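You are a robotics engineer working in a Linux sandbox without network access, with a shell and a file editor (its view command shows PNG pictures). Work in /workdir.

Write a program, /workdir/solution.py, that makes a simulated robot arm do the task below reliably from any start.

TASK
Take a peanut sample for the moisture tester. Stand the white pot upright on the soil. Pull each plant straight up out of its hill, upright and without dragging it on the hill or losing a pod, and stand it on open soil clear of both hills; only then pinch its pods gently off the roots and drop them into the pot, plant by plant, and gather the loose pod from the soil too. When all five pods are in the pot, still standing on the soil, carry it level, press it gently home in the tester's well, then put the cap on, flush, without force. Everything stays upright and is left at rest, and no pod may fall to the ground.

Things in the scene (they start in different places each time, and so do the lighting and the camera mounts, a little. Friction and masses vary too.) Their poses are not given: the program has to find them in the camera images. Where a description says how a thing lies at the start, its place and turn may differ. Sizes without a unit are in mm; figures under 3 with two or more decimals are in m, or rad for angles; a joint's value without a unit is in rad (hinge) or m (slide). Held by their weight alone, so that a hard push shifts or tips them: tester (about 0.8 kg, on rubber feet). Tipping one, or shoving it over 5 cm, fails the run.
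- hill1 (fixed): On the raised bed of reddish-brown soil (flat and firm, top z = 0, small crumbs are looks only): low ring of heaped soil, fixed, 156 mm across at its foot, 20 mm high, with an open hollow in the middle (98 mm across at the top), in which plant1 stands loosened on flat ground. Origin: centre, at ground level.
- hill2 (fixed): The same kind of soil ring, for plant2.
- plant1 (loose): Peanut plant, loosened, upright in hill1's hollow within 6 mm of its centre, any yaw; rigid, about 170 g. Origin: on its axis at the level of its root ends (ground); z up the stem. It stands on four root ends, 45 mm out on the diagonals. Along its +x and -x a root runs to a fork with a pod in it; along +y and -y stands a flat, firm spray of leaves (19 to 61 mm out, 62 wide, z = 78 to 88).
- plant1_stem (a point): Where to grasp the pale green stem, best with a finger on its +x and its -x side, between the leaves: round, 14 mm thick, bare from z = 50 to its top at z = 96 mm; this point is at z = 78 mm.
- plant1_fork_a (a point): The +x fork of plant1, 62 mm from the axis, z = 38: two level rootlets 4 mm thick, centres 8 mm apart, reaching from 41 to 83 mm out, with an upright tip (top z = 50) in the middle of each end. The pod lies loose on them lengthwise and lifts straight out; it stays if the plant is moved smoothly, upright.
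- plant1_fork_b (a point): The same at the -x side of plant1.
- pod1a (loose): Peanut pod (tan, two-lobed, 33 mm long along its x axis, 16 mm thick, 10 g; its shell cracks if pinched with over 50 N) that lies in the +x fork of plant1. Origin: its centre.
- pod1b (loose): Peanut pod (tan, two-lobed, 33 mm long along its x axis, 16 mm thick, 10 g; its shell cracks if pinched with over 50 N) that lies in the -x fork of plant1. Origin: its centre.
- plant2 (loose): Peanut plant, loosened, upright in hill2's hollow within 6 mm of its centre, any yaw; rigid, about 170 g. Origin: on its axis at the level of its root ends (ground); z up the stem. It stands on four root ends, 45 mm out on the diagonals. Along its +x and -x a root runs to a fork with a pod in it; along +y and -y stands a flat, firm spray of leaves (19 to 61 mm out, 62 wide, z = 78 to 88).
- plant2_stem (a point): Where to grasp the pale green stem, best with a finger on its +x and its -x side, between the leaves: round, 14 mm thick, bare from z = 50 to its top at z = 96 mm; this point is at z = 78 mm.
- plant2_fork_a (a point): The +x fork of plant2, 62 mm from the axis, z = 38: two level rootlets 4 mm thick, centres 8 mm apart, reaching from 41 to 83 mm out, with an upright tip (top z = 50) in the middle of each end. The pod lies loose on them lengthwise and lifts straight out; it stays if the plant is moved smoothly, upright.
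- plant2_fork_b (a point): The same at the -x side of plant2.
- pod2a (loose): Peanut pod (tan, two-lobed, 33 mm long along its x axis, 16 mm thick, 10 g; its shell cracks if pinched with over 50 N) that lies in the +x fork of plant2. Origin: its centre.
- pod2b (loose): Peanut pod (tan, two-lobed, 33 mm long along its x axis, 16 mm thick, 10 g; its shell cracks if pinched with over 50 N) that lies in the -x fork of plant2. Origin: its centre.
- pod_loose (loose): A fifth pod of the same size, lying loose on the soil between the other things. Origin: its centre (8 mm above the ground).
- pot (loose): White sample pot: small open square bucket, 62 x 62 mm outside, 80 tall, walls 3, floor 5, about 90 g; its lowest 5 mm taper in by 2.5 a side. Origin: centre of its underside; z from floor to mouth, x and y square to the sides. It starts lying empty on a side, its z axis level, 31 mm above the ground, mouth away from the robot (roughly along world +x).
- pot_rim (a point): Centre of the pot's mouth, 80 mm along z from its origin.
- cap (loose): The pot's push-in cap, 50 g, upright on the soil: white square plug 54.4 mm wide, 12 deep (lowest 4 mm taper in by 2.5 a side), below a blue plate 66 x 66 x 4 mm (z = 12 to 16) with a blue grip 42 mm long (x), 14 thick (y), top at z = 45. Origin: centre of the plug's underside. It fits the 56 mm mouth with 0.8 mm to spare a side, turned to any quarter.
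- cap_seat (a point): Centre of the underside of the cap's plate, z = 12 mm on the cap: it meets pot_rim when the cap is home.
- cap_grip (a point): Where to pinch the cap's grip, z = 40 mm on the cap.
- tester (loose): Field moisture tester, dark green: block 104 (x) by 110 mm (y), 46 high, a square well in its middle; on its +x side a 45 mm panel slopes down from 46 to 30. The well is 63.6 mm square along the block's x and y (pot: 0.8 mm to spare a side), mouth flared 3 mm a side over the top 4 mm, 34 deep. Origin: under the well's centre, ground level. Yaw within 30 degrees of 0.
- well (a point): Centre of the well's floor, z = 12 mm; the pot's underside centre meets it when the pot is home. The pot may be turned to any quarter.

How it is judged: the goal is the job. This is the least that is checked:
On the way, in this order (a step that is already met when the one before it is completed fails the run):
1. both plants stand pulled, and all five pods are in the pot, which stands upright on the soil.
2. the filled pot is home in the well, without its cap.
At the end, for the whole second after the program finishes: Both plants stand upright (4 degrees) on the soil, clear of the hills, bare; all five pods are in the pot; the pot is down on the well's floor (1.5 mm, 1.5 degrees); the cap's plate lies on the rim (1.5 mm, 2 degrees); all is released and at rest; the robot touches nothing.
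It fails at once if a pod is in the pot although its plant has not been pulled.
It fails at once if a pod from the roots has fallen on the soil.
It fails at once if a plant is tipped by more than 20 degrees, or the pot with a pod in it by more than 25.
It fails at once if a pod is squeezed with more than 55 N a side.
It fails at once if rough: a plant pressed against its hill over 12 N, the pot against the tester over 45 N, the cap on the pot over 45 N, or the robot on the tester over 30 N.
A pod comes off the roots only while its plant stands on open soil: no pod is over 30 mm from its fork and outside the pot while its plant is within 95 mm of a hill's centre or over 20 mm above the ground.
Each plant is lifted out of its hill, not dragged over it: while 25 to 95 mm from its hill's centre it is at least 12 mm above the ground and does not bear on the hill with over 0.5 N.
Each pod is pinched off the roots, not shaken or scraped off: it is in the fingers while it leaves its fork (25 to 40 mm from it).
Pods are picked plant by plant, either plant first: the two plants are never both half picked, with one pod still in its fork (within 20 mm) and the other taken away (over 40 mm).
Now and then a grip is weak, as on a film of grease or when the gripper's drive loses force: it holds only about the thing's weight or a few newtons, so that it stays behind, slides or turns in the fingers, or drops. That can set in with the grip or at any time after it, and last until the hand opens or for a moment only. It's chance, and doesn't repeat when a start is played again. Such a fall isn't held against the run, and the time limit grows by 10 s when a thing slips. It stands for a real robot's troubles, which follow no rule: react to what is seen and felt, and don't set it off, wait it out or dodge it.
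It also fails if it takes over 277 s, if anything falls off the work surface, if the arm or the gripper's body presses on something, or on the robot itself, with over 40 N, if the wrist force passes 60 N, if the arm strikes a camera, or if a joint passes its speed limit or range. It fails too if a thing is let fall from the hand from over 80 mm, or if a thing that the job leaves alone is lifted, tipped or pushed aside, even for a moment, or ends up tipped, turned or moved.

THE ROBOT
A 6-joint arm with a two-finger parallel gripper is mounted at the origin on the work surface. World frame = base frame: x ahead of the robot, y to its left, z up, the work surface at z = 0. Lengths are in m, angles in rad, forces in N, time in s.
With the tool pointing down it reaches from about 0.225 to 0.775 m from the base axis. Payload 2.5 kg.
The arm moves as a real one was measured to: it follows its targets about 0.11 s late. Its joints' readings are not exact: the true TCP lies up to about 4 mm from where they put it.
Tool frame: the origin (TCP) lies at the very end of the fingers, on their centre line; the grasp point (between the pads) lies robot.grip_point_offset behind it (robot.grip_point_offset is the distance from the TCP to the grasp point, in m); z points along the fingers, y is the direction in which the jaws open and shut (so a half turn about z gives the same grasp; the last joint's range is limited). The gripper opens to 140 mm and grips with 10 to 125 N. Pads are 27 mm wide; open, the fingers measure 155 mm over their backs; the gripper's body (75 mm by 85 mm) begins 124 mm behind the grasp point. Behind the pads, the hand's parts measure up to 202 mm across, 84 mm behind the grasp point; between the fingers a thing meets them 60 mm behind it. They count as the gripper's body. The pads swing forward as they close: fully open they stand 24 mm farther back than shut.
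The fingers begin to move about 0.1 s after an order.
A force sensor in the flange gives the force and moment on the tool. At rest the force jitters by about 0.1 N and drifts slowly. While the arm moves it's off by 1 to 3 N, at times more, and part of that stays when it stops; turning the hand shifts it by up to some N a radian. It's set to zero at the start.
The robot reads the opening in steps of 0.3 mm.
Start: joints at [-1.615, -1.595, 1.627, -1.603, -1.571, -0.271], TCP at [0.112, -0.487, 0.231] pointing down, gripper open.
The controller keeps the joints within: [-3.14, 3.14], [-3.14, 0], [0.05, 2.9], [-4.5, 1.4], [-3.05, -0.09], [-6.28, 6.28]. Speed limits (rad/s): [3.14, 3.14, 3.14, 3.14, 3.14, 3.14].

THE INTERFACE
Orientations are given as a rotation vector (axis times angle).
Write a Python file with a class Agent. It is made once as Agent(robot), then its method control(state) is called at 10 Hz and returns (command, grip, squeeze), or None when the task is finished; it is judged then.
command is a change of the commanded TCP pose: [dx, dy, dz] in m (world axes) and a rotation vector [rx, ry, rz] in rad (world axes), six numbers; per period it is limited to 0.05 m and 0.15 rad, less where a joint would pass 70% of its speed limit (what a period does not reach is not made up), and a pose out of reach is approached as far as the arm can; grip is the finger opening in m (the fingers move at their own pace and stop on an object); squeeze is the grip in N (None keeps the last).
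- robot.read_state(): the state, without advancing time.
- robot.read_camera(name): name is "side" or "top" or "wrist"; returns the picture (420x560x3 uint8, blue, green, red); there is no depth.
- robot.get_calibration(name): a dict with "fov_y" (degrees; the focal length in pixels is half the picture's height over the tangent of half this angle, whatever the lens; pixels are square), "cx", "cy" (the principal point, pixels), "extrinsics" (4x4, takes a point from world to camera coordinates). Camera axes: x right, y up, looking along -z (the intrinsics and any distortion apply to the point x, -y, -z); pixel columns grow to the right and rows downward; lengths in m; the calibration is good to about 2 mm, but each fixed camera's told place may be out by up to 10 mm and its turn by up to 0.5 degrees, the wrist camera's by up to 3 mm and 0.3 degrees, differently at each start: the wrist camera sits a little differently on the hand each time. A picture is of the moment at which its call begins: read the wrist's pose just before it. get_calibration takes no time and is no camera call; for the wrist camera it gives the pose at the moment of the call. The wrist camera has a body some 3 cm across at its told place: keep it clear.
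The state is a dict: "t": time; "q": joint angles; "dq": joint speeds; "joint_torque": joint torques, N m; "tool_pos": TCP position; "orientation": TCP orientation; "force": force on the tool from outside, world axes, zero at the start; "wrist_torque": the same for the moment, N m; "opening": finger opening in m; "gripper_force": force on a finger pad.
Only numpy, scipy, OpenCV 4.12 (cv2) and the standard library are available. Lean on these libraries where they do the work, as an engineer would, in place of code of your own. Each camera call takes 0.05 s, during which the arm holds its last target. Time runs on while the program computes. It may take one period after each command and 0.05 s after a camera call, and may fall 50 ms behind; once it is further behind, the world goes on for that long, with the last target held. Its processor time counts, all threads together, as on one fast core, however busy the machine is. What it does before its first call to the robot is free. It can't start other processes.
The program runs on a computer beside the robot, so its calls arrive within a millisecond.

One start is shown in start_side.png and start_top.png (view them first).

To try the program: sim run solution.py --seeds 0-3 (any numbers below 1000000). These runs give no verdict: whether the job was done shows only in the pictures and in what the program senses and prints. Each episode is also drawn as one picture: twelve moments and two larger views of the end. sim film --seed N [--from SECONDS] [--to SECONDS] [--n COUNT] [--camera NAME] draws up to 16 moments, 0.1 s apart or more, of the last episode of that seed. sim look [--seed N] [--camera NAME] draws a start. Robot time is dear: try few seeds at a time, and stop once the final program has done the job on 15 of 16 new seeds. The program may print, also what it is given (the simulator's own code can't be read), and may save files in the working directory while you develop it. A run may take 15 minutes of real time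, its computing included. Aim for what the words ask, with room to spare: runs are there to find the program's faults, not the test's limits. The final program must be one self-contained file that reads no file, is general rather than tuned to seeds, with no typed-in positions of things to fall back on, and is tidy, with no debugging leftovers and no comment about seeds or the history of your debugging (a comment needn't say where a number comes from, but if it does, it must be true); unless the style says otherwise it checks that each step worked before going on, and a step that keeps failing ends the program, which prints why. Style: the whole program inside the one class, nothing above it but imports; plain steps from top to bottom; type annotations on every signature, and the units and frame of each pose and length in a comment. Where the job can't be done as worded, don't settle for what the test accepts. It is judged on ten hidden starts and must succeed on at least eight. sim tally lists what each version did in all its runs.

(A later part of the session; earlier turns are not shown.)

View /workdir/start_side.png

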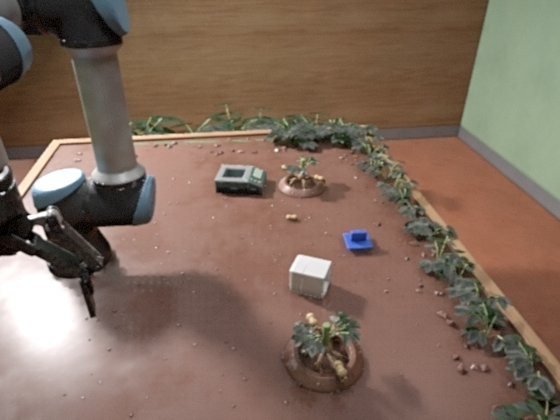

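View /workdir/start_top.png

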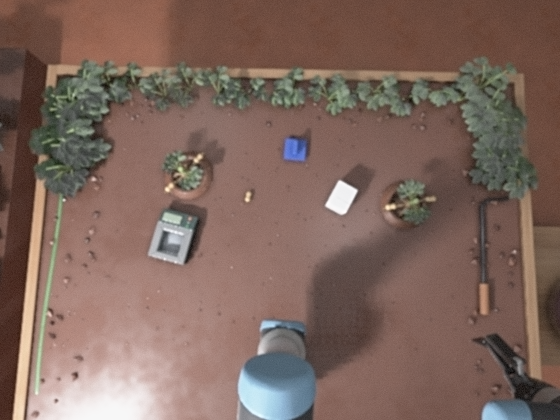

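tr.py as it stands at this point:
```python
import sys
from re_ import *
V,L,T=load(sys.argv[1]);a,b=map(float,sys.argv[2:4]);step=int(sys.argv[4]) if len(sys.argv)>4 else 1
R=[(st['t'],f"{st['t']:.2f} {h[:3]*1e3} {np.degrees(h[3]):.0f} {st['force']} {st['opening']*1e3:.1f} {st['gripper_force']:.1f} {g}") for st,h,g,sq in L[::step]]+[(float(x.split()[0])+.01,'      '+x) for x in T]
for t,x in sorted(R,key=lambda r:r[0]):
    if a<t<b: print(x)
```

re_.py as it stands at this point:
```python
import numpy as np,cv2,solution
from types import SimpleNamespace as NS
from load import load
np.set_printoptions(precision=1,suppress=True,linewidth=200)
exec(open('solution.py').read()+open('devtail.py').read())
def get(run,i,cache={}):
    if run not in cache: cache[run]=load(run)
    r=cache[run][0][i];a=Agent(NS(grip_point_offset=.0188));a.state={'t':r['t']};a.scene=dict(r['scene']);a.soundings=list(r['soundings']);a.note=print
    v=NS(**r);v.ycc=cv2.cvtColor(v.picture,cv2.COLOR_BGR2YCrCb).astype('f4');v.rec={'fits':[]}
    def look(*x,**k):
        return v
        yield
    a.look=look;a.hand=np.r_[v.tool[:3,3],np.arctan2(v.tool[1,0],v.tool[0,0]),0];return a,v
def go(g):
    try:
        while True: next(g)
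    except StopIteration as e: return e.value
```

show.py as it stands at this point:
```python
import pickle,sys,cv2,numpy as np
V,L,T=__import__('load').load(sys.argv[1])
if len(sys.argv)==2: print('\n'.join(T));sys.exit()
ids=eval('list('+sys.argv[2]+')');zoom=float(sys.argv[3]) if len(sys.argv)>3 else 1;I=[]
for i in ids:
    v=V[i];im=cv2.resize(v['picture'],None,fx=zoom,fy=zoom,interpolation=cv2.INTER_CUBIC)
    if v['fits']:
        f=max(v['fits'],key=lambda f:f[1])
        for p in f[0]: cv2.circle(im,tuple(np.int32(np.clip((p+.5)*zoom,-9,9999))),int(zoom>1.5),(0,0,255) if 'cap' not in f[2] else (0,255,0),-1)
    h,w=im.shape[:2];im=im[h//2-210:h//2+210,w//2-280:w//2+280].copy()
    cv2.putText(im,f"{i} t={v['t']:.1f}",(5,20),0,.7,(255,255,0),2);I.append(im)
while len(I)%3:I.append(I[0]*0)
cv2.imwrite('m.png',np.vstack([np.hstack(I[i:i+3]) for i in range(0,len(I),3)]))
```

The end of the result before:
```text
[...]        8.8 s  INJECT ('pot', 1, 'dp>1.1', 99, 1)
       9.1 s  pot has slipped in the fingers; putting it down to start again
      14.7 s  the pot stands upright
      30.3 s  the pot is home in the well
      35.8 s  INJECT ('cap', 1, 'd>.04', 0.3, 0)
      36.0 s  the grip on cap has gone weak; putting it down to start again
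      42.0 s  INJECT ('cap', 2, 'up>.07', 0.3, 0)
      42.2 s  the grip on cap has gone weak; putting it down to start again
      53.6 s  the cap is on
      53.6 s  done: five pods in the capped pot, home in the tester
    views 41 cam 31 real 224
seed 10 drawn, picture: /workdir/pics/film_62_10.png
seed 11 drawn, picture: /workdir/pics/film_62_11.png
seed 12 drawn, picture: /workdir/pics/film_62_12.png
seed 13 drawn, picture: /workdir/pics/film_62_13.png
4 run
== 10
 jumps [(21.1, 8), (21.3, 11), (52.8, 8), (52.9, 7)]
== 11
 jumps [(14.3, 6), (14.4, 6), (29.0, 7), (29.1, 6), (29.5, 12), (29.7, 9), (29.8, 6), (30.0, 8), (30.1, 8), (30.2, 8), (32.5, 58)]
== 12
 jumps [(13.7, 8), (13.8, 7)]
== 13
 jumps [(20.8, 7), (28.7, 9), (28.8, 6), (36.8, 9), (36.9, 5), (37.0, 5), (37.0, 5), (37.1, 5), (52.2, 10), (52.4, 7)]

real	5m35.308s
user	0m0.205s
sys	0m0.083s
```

```bash
cd /workdir; python3 tr.py 11 24.9 33 | grep -v view; python3 tr.py 10 19.5 21.8 | grep -v view; python3 tr.py 10 26.8 33.5 2| grep -v view; python3 tr.py 12 23.5 29.5 2 | grep -v view; python3 -c "
from re_ import *
import os
V=load(11)[0];n=len(V);os.system(f'python3 show.py 11 range\({n-9},{n}\) 1.3; cp m.png m0.png; python3 show.py 12 range\(21,27\) 1.3')"
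```

View /workdir/m0.png

View /workdir/m.png

```text
        24.9    slide -0.4 z 90.9
25.01 [ 520.6 -396.1   90.9] 22 [ 2.   0.4 -3.1] 12.9 21.0 0.0
25.11 [ 519.5 -393.5   90.9] 22 [ 2.7 -0.1 -3.5] 12.9 21.0 0.0
25.21 [ 517.9 -389.4   90.9] 22 [ 2.1 -0.  -2.3] 12.9 21.0 0.0
        25.2    slide -0.4 z 90.9
        25.2 ## INJECT ('plant', 1, 'd>.01', 99, 1)
25.36 [ 515.7 -383.9   90.9] 22 [ 1.2 -0.6 -2.4] 12.9 20.0 0.0
25.46 [ 513.  -377.1   90.8] 22 [ 0.2  1.6 -0. ] 14.2 20.0 0.0
25.56 [ 509.9 -369.3   90.8] 22 [1.  0.1 0.8] 14.2 20.0 0.0
        25.6    slide 13.4 z 90.8
        25.6 ## plant2 has slipped in the fingers
25.71 [ 509.9 -369.3   90.8] 22 [2.1 1.7 0.6] 14.2 20.0 0.0
25.81 [ 509.9 -369.3   90.8] 22 [2.3 0.8 0.7] 14.2 20.0 0.0
        25.8    slide 13.5 z 90.8
25.96 [ 509.9 -369.3   91.4] 22 [1.9 0.8 0.2] 14.2 20.0 0.0
26.06 [ 509.9 -369.3   92.9] 22 [ 1.5  0.8 -0.3] 14.2 20.0 0.0
        26.1    slide 14.0 z 92.9
26.21 [ 509.9 -369.3   95.1] 22 [ 1.4  1.1 -0.4] 14.2 20.0 0.0
26.31 [ 509.9 -369.3   97.6] 22 [ 1.   0.1 -0.2] 14.2 20.0 0.0
        26.3    slide 17.5 z 97.6
26.46 [ 509.9 -369.3  100. ] 22 [ 1.7  0.8 -0.2] 14.2 20.0 0.0
26.56 [ 509.9 -369.3  102.2] 22 [ 1.6  0.8 -0.7] 14.2 20.0 0.0
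        26.6    slide 23.0 z 102.2
        26.6 ## plant2 has slipped in the fingers
26.71 [ 509.9 -369.3  102.2] 22 [ 1.8  0.7 -1. ] 14.2 20.0 0.0
26.81 [ 509.9 -369.3  102.2] 22 [ 1.7  0.8 -0.5] 14.2 20.0 0.0
        26.8    slide 37.4 z 102.2
26.96 [ 509.9 -369.3  101.7] 22 [ 1.8  0.9 -0.2] 14.2 20.0 0.0
27.06 [ 509.9 -369.3  101.2] 22 [1.7 0.7 0. ] 14.2 20.0 0.0
27.16 [ 509.9 -369.3  100.7] 22 [1.8 1.  0.3] 14.2 20.0 0.0
27.26 [ 509.9 -369.3  100.2] 22 [2.3 1.  0.3] 14.2 20.0 0.0
27.36 [ 509.9 -369.3   99.7] 22 [1.9 1.4 0.1] 14.2 20.0 0.0
27.46 [ 509.9 -369.3   99.2] 22 [2.  1.3 0.5] 14.2 20.0 0.0
        27.5    feel to 99.2 at 99.2 False maxF [0.6 0.5 1. ]
        27.5    slide 20.4 z 99.2
27.61 [ 509.9 -369.3   98.7] 22 [2.  0.7 0.1] 14.2 20.0 0.0
27.71 [ 509.9 -369.3   98.2] 22 [2.1 0.8 0.1] 14.2 20.0 0.0
27.81 [ 509.9 -369.3   97.7] 22 [1.7 0.6 0.2] 14.2 20.0 0.0
27.91 [ 509.9 -369.3   97.2] 22 [2.  1.1 0.3] 14.2 20.0 0.0
28.01 [ 509.9 -369.3   96.7] 22 [2.2 1.1 0.3] 14.2 20.0 0.0
28.11 [ 509.9 -369.3   96.2] 22 [1.9 1.3 0.8] 14.2 20.0 0.0
        28.1    feel to 96.2 at 96.2 False maxF [0.3 0.7 0.4]
        28.1    slide 17.5 z 96.2
28.26 [ 509.9 -369.3   95.7] 22 [1.7 1.2 1. ] 14.2 20.0 0.0
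28.36 [ 509.9 -369.3   95.2] 22 [1.6 1.2 1. ] 14.2 20.0 0.0
28.46 [ 509.9 -369.3   94.7] 22 [1.3 1.7 0.8] 14.2 20.0 0.0
28.56 [ 509.9 -369.3   94.2] 22 [1.  1.8 0.7] 14.2 20.0 0.0
28.66 [ 509.9 -369.3   93.7] 22 [1.4 1.6 0.5] 14.2 20.0 0.0
28.76 [ 509.9 -369.3   93.2] 22 [0.9 1.7 0.9] 14.2 20.0 0.0
        28.8    feel to 93.2 at 93.2 False maxF [1.  0.5 0.3]
        28.8    slide 11.1 z 93.2
28.91 [ 509.9 -369.3   92.7] 22 [1.1 1.9 3.5] 14.2 20.0 0.0
29.01 [ 509.9 -369.3   92.2] 22 [-0.6  3.   7.8] 14.2 20.0 0.0
29.11 [ 509.9 -369.3   93.2] 22 [-0.1  2.8  6.9] 14.2 20.0 0.0
        29.1    feel to 90.2 at 93.2 True maxF [1.5 1.3 6.9]
29.21 [ 509.9 -369.3   93.2] 22 [0.7 1.6 2.5] 14.2 0.5 0.016238000000000002
29.31 [ 509.9 -369.3   93.2] 22 [1.4 0.7 1.4] 16.3 0.2 0.016238000000000002
29.41 [ 509.9 -369.3   93.2] 22 [1.2 0.9 1.4] 16.3 0.2 0.0
29.51 [ 509.9 -369.3   93.2] 22 [-0.2  4.1 13.8] 0.3 6.0 0.0
        29.5    slide 22.9 z 93.2
29.66 [ 509.9 -369.3   93.6] 22 [ 0.1  3.6 11. ] 0.0 5.0 0.0
        29.7 ## plant2 has left the fingers
29.76 [ 509.9 -369.3   93.6] 22 [0.7 3.3 8.5] 0.0 3.8 0.0
        29.8    slide 23.3 z 93.6
29.91 [ 509.9 -369.3   93.6] 22 [0.7 3.5 8.8] 0.0 3.8 0.048
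30.01 [ 509.9 -369.3   93.6] 22 [1.4 1.3 1.1] 22.4 0.0 0.048
30.11 [ 509.9 -369.3   93.6] 22 [1.2 1.3 1.1] 46.4 0.0 0.048
30.21 [ 509.9 -369.3   93.6] 22 [1.2 1.2 0.9] 48.1 0.0 0.048
30.31 [ 509.9 -369.3   97.8] 22 [1.3 1.5 0.2] 48.1 0.0 0.048
30.41 [ 509.9 -369.3  107.7] 22 [ 2.2  2.1 -0.5] 48.1 0.0 0.048
30.51 [ 509.9 -369.3  119.6] 22 [ 1.1  2.1 -1.1] 48.1 0.0 0.048
30.61 [ 509.9 -369.3  129.5] 22 [ 1.7  2.  -0.3] 48.1 0.0 0.048
30.71 [ 509.9 -369.3  133.6] 22 [2.3 1.3 0.5] 48.1 0.0 0.048
30.81 [ 509.9 -369.3  129.3] 22 [1.5 1.4 1.4] 48.1 0.0 0.14
30.91 [ 509.9 -369.3  125. ] 22 [2.2 0.6 0.8] 70.5 0.0 0.14
31.01 [ 509.9 -369.3  125. ] 22 [1.8 0.6 0.7] 95.3 0.0 0.14
31.11 [ 509.9 -369.3  125. ] 22 [1.9 1.4 1.2] 120.3 0.0 0.14
31.21 [ 509.9 -369.3  125. ] 22 [2.  0.9 0.8] 139.7 0.0 0.14
        31.2    locate plant 0.36 [ 495.9 -353.3   -1.2] 100
        31.2    fit plant q=0.35  [ 498.5 -355.3   -1.2] yaw 98.4 z [  0.   0. 100.]
        31.2    locate stem 0.34 [ 503.9 -356.3   -1.2] -0
31.59 [ 508.7 -367.9  123.1] 20 [1.8 1.1 1.1] 140.0 0.0 0.048
31.69 [ 505.9 -364.4  118.6] 17 [2.1 0.7 0.3] 117.6 0.0 0.048
31.79 [ 502.5 -360.2  113.2] 13 [2.1 0.  1.6] 92.5 0.0 0.048
31.89 [ 499.7 -356.8  108.7] 10 [1.6 1.2 0.4] 67.8 0.0 0.048
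31.99 [ 498.5 -355.3  106.8] 8 [ 2.3  0.9 -0. ] 48.1 0.0 0.048
32.09 [ 498.5 -355.3  104.2] 8 [1.7 0.9 0.6] 48.1 0.0 0.048
32.19 [ 498.5 -355.3   97.3] 8 [1.3 0.3 1.1] 48.1 0.0 0.048
32.29 [ 498.5 -355.3   87.9] 8 [0.7 1.  1.4] 48.1 0.0 0.048
32.39 [ 498.5 -355.3   77.7] 8 [ 1.2 -0.2  1. ] 48.1 0.0 0.048
32.49 [ 498.5 -355.3   68.3] 8 [-6.4  2.5 58.9] 48.1 29.2 0.048
19.52 [484.8 313.   58.2] -17 [ 0.2 -1.5  1.7] 12.9 20.2 0.0
        19.6    grasp plant2 12.9 F 20.2
19.62 [484.8 313.   58.2] -17 [ 0.3 -1.8  1.8] 12.9 20.2 0.0
19.77 [484.8 313.   59.6] -17 [-0.1 -1.5 -1.6] 12.9 20.0 0.0
19.87 [484.8 313.   63.2] -17 [-0.  -1.7 -1.3] 12.9 19.4 0.0
        19.9    slide 1.5 z 63.2
20.02 [484.8 313.   68.3] -17 [-0.4 -2.3 -2.5] 12.9 19.4 0.0
20.12 [484.8 313.   74.2] -17 [ 0.2 -0.9 -2.7] 12.5 19.4 0.0
        20.2    slide 14.5 z 80.1
        20.2 ## plant2 has slipped in the fingers
20.22 [484.8 313.   80.1] -17 [-0.4 -1.7 -1.5] 12.5 19.4 0.0
20.37 [484.8 313.   80.1] -17 [ 0.  -1.6 -2.2] 12.2 19.7 0.0
20.47 [484.8 313.   80.1] -17 [-0.4 -1.6 -2.6] 12.2 19.7 0.0
        20.5    slide 18.1 z 80.1
20.62 [484.8 313.   79.6] -17 [-0.2 -1.6 -1.9] 12.2 19.7 0.0
20.72 [484.8 313.   79.1] -17 [-0.1 -1.6 -2. ] 12.2 19.7 0.0
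20.82 [484.8 313.   78.6] -17 [-0.4 -1.6 -2. ] 12.2 19.7 0.0
20.92 [484.8 313.   78.1] -17 [-0.5 -1.9 -2.4] 12.2 19.7 0.0
21.02 [484.8 313.   77.6] -17 [-0.3 -1.2  0.4] 12.2 19.9 0.0
        21.1    feel to 77.1 at 77.1 False maxF [1.4 0.6 8.6]
        21.1    slide 18.0 z 77.1
21.12 [484.8 313.   77.1] -17 [-1.8 -2.2  5.9] 12.2 20.4 0.0
21.27 [484.8 313.   77.1] -17 [-2.4 -2.5  8.6] 12.2 20.6 0.048
21.37 [484.8 313.   77.1] -17 [ 0.  -1.7 -0.2] 34.6 0.0 0.048
21.47 [484.8 313.   77.1] -17 [-0.1 -1.9 -0.2] 47.8 0.0 0.048
21.57 [484.8 313.   81.2] -17 [ 0.2 -1.5 -0.5] 48.1 0.0 0.048
21.67 [484.8 313.   91.2] -17 [-0.1 -1.1 -0.9] 48.1 0.0 0.048
21.77 [484.8 313.  103. ] -17 [ 0.3 -1.6 -1.8] 48.1 0.0 0.048
26.86 [469.9 260.1  90.2] -16 [-0.5 -0.5 -2.6] 12.9 20.4 0.0
        27.0 ## INJECT ('plant', 2, 'd>.07', 99, 0)
27.06 [463.9 239.   90.2] -16 [ 0.3 -2.3 -0.9] 12.9 20.4 0.0
        27.1    slide -0.3 z 90.2
        27.2 ## the grip on plant2 has gone weak
27.31 [460.8 228.   90.2] -16 [ 0.7 -1.4 -0.9] 14.2 1.4 0.0
27.51 [460.8 228.   90.2] -16 [ 0.4 -1.1 -1.2] 14.2 1.5 0.0
        27.5    slide 12.7 z 90.2
27.76 [460.8 228.   89.2] -16 [ 0.1 -1.9  2. ] 14.2 2.2 0.0
        27.9    feel to 87.2 at 89.8 True maxF [0.3 0.7 3.3]
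27.96 [460.8 228.   89.8] -16 [ 0.5 -1.3 -0.3] 14.2 2.3 0.016238000000000002
28.16 [460.8 228.   89.8] -16 [ 0.2 -1.3 -1.2] 16.3 1.0 0.0
28.36 [460.8 228.   89.8] -16 [ 0.4 -1.4  1.2] 14.6 9.7 0.0
        28.4    slide 18.5 z 89.8
28.61 [460.8 228.   91.8] -16 [ 0.5 -1.1  0.9] 14.6 9.7 0.0
        28.6    slide 18.9 z 91.8
28.86 [460.8 228.   96.5] -16 [-0.  -1.6 -2.6] 13.9 9.1 0.0
        28.9    slide 20.5 z 96.5
29.11 [460.8 228.  102.1] -16 [ 0.5 -2.2 -2.6] 13.6 9.3 0.0
        29.1    slide 19.9 z 102.1
29.36 [460.8 228.  106.7] -16 [-0.3 -2.  -2. ] 13.6 9.4 0.0
        29.4    slide 20.0 z 106.7
29.61 [460.8 228.  108.7] -16 [ 0.2 -1.5 -1.9] 13.6 9.4 0.0
        29.6    slide 19.9 z 108.7
29.86 [460.8 228.  110.1] -16 [-0.1 -1.5 -2.6] 12.2 21.0 0.0
        29.9    slide 19.9 z 110.1
30.11 [459.3 222.7 110.1] -16 [-0.1 -0.8 -2. ] 12.2 21.0 0.0
        30.2    slide 19.8 z 110.1
30.36 [455.4 209.  110.1] -16 [ 1.1 -1.1 -2. ] 12.2 21.0 0.0
30.56 [449.9 190.  110.1] -16 [ 0.8 -1.3 -2.5] 12.2 21.1 0.0
        30.6    slide 19.7 z 110.1
30.81 [443.8 168.6 110.1] -16 [ 0.9 -1.5 -1.2] 12.2 21.1 0.0
        30.9    slide 20.2 z 110.1
31.06 [438.  148.  110.1] -16 [ 0.4 -0.3 -2. ] 12.2 21.1 0.0
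31.26 [433.2 131.2 110.1] -16 [ 0.4 -1.8 -2.6] 12.2 21.1 0.0
        31.3    slide 19.8 z 110.1
31.51 [430.4 121.4 110.1] -16 [-0.4 -2.2 -2.4] 12.2 21.1 0.0
        31.6    slide 19.6 z 110.1
31.76 [430.  120.  109.7] -17 [ 0.3 -0.6 -1.6] 12.2 21.1 0.0
        31.9    slide 19.4 z 108.7
32.01 [430.  120.  107.2] -23 [ 0.9 -1.3 -2.4] 12.2 21.1 0.0
32.21 [430. 120. 103.] -33 [-0.6 -2.  -2.2] 12.2 21.1 0.0
32.41 [430.  120.   97.9] -45 [-0.7 -1.2 -1.8] 12.2 21.1 0.0
        32.5    slide 26.6 z 95.4
        32.5 ## plant2 has slipped in the fingers
32.66 [430.  120.   95.4] -51 [-0.6 -0.6 -1.5] 12.2 21.1 0.0
32.86 [430.  120.   95.4] -51 [-0.6 -0.9 -1.1] 12.2 21.1 0.0
        33.0    slide 29.9 z 95.4
33.11 [430.  120.   94.5] -51 [-0.9 -0.7 -1. ] 12.2 21.1 0.0
33.31 [430.  120.   92.1] -51 [-1.  -0.6 -1.5] 12.2 21.1 0.0
23.66 [315.6 334.4  97.7] -69 [-0.5  0.4 -1.4] 61.4 21.2 0.0
        23.7    fit pot q=0.97 tool [-0.1 -0.3 45.2] yaw 90.4 z [  -0.    0. -100.]
23.91 [330.  341.8  97.7] -69 [-1.1  0.2 -0.3] 61.4 21.2 0.0
        24.0 ## INJECT ('pot', 2, 'dt<.06', 99, 0)
24.11 [361.7 358.1  97.7] -69 [-2.2 -0.2 -1.2] 61.4 21.2 0.0
24.31 [393.3 374.5  97.7] -69 [-1.6 -1.2 -0.1] 62.7 0.7 0.0
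24.51 [407.7 381.9  97.7] -69 [ 0.7  0.6 -0.8] 62.7 0.4 0.0
24.71 [407.7 381.9  97.7] -69 [-0.8  0.3  0.8] 62.7 0.0 0.0
        24.8    fit pot q=0.38 tool [-0.2 -0.3 59.1] yaw 90.0 z [  -0.    0. -100.]
        24.8    fit pot q=0.36 tool [ 0.  -0.2 57.7] yaw 90.0 z [  -0.    0. -100.]
        24.8    fit pot q=0.36 tool [ 0.  -0.3 57.6] yaw 90.1 z [  -0.    0. -100.]
        24.8    fit pot q=0.36 tool [-0.1 -0.2 58.6] yaw 90.1 z [  -0.    0. -100.]
24.96 [407.7 381.9  99.2] -69 [-0.6  0.9 -0. ] 62.7 0.0 0.0
25.16 [407.7 381.9 107.4] -69 [-0.9  1.  -0.5] 62.7 0.0 0.0
25.36 [407.7 381.9 112.7] -69 [-1.1 -0.5 -0.8] 62.7 0.0 0.0
        25.4 ## pot has turned in the fingers; putting it down to start again
25.56 [407.7 381.9 112.7] -69 [-1.1  0.2 -0.4] 62.7 0.0 0.0
25.76 [409.7 373.  112.7] -69 [-1.4  0.4 -0.4] 62.7 0.0 0.0
25.96 [414.4 351.3 112.7] -69 [-0.9  1.1 -0.2] 62.7 0.0 0.0
26.16 [420.4 324.  112.7] -69 [0.8 0.3 1.2] 62.7 0.0 0.0
26.36 [425.9 298.6 112.7] -69 [-1.7  0.6  0.2] 62.7 0.0 0.0
26.56 [429.5 282.4 112.7] -69 [ 0.3 -0.3 -0.3] 62.7 0.0 0.0
        26.7    fit pot q=0.27 tool [-2.6 -0.2 45.7] yaw 90.2 z [  -0.    0. -100.]
        26.7    fit pot q=0.04 tool [ 2.   0.6 51.6] yaw 89.9 z [   0.    0. -100.]
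        26.7    fit pot q=0.02 tool [ 3.6  0.7 46.8] yaw 90.0 z [  -0.    0. -100.]
        26.7    fit pot q=0.04 tool [ 3.8 -0.3 58.4] yaw 90.3 z [  -0.    0. -100.]
26.81 [430.  280.  112.7] -69 [-1.   0.5 -0.1] 62.7 0.0 0.0
27.01 [430.  280.  111.5] -69 [-1.   0.6 -0. ] 62.7 0.0 0.0
27.21 [430.  280.  109.1] -69 [-0.5  0.9  0.1] 62.7 0.0 0.0
27.41 [430.  280.  106.7] -69 [-0.4  0.8  0. ] 62.7 0.0 0.0
27.61 [430.  280.  104.3] -69 [-1.   0.2  0.2] 62.7 0.0 0.0
27.81 [430.  280.  101.9] -69 [-1.4  0.2  0.4] 62.7 0.0 0.0
28.01 [430.  280.   99.5] -69 [-0.7  0.3  0.2] 62.7 0.0 0.0
28.21 [430.  280.   97.1] -69 [-1.1 -0.2  0.8] 62.7 0.0 0.0
28.41 [430.  280.   94.7] -69 [-0.4  0.1  0.3] 62.7 0.0 0.0
28.61 [430.  280.   92.3] -69 [-0.3  0.5  0.4] 62.7 0.0 0.0
28.81 [430.  280.   89.9] -69 [-0.8  0.3  0.9] 62.7 0.0 0.0
29.01 [430.  280.   87.5] -69 [-0.3  0.2  1. ] 62.7 0.0 0.0
29.21 [430.  280.   85.1] -69 [-0.8 -0.4  0.5] 62.7 0.0 0.0
29.41 [430.  280.   82.7] -69 [-1.1  0.5  1. ] 62.7 0.0 0.0
<string>:4: SyntaxWarning: invalid escape sequence '\('
<string>:4: SyntaxWarning: invalid escape sequence '\)'
```

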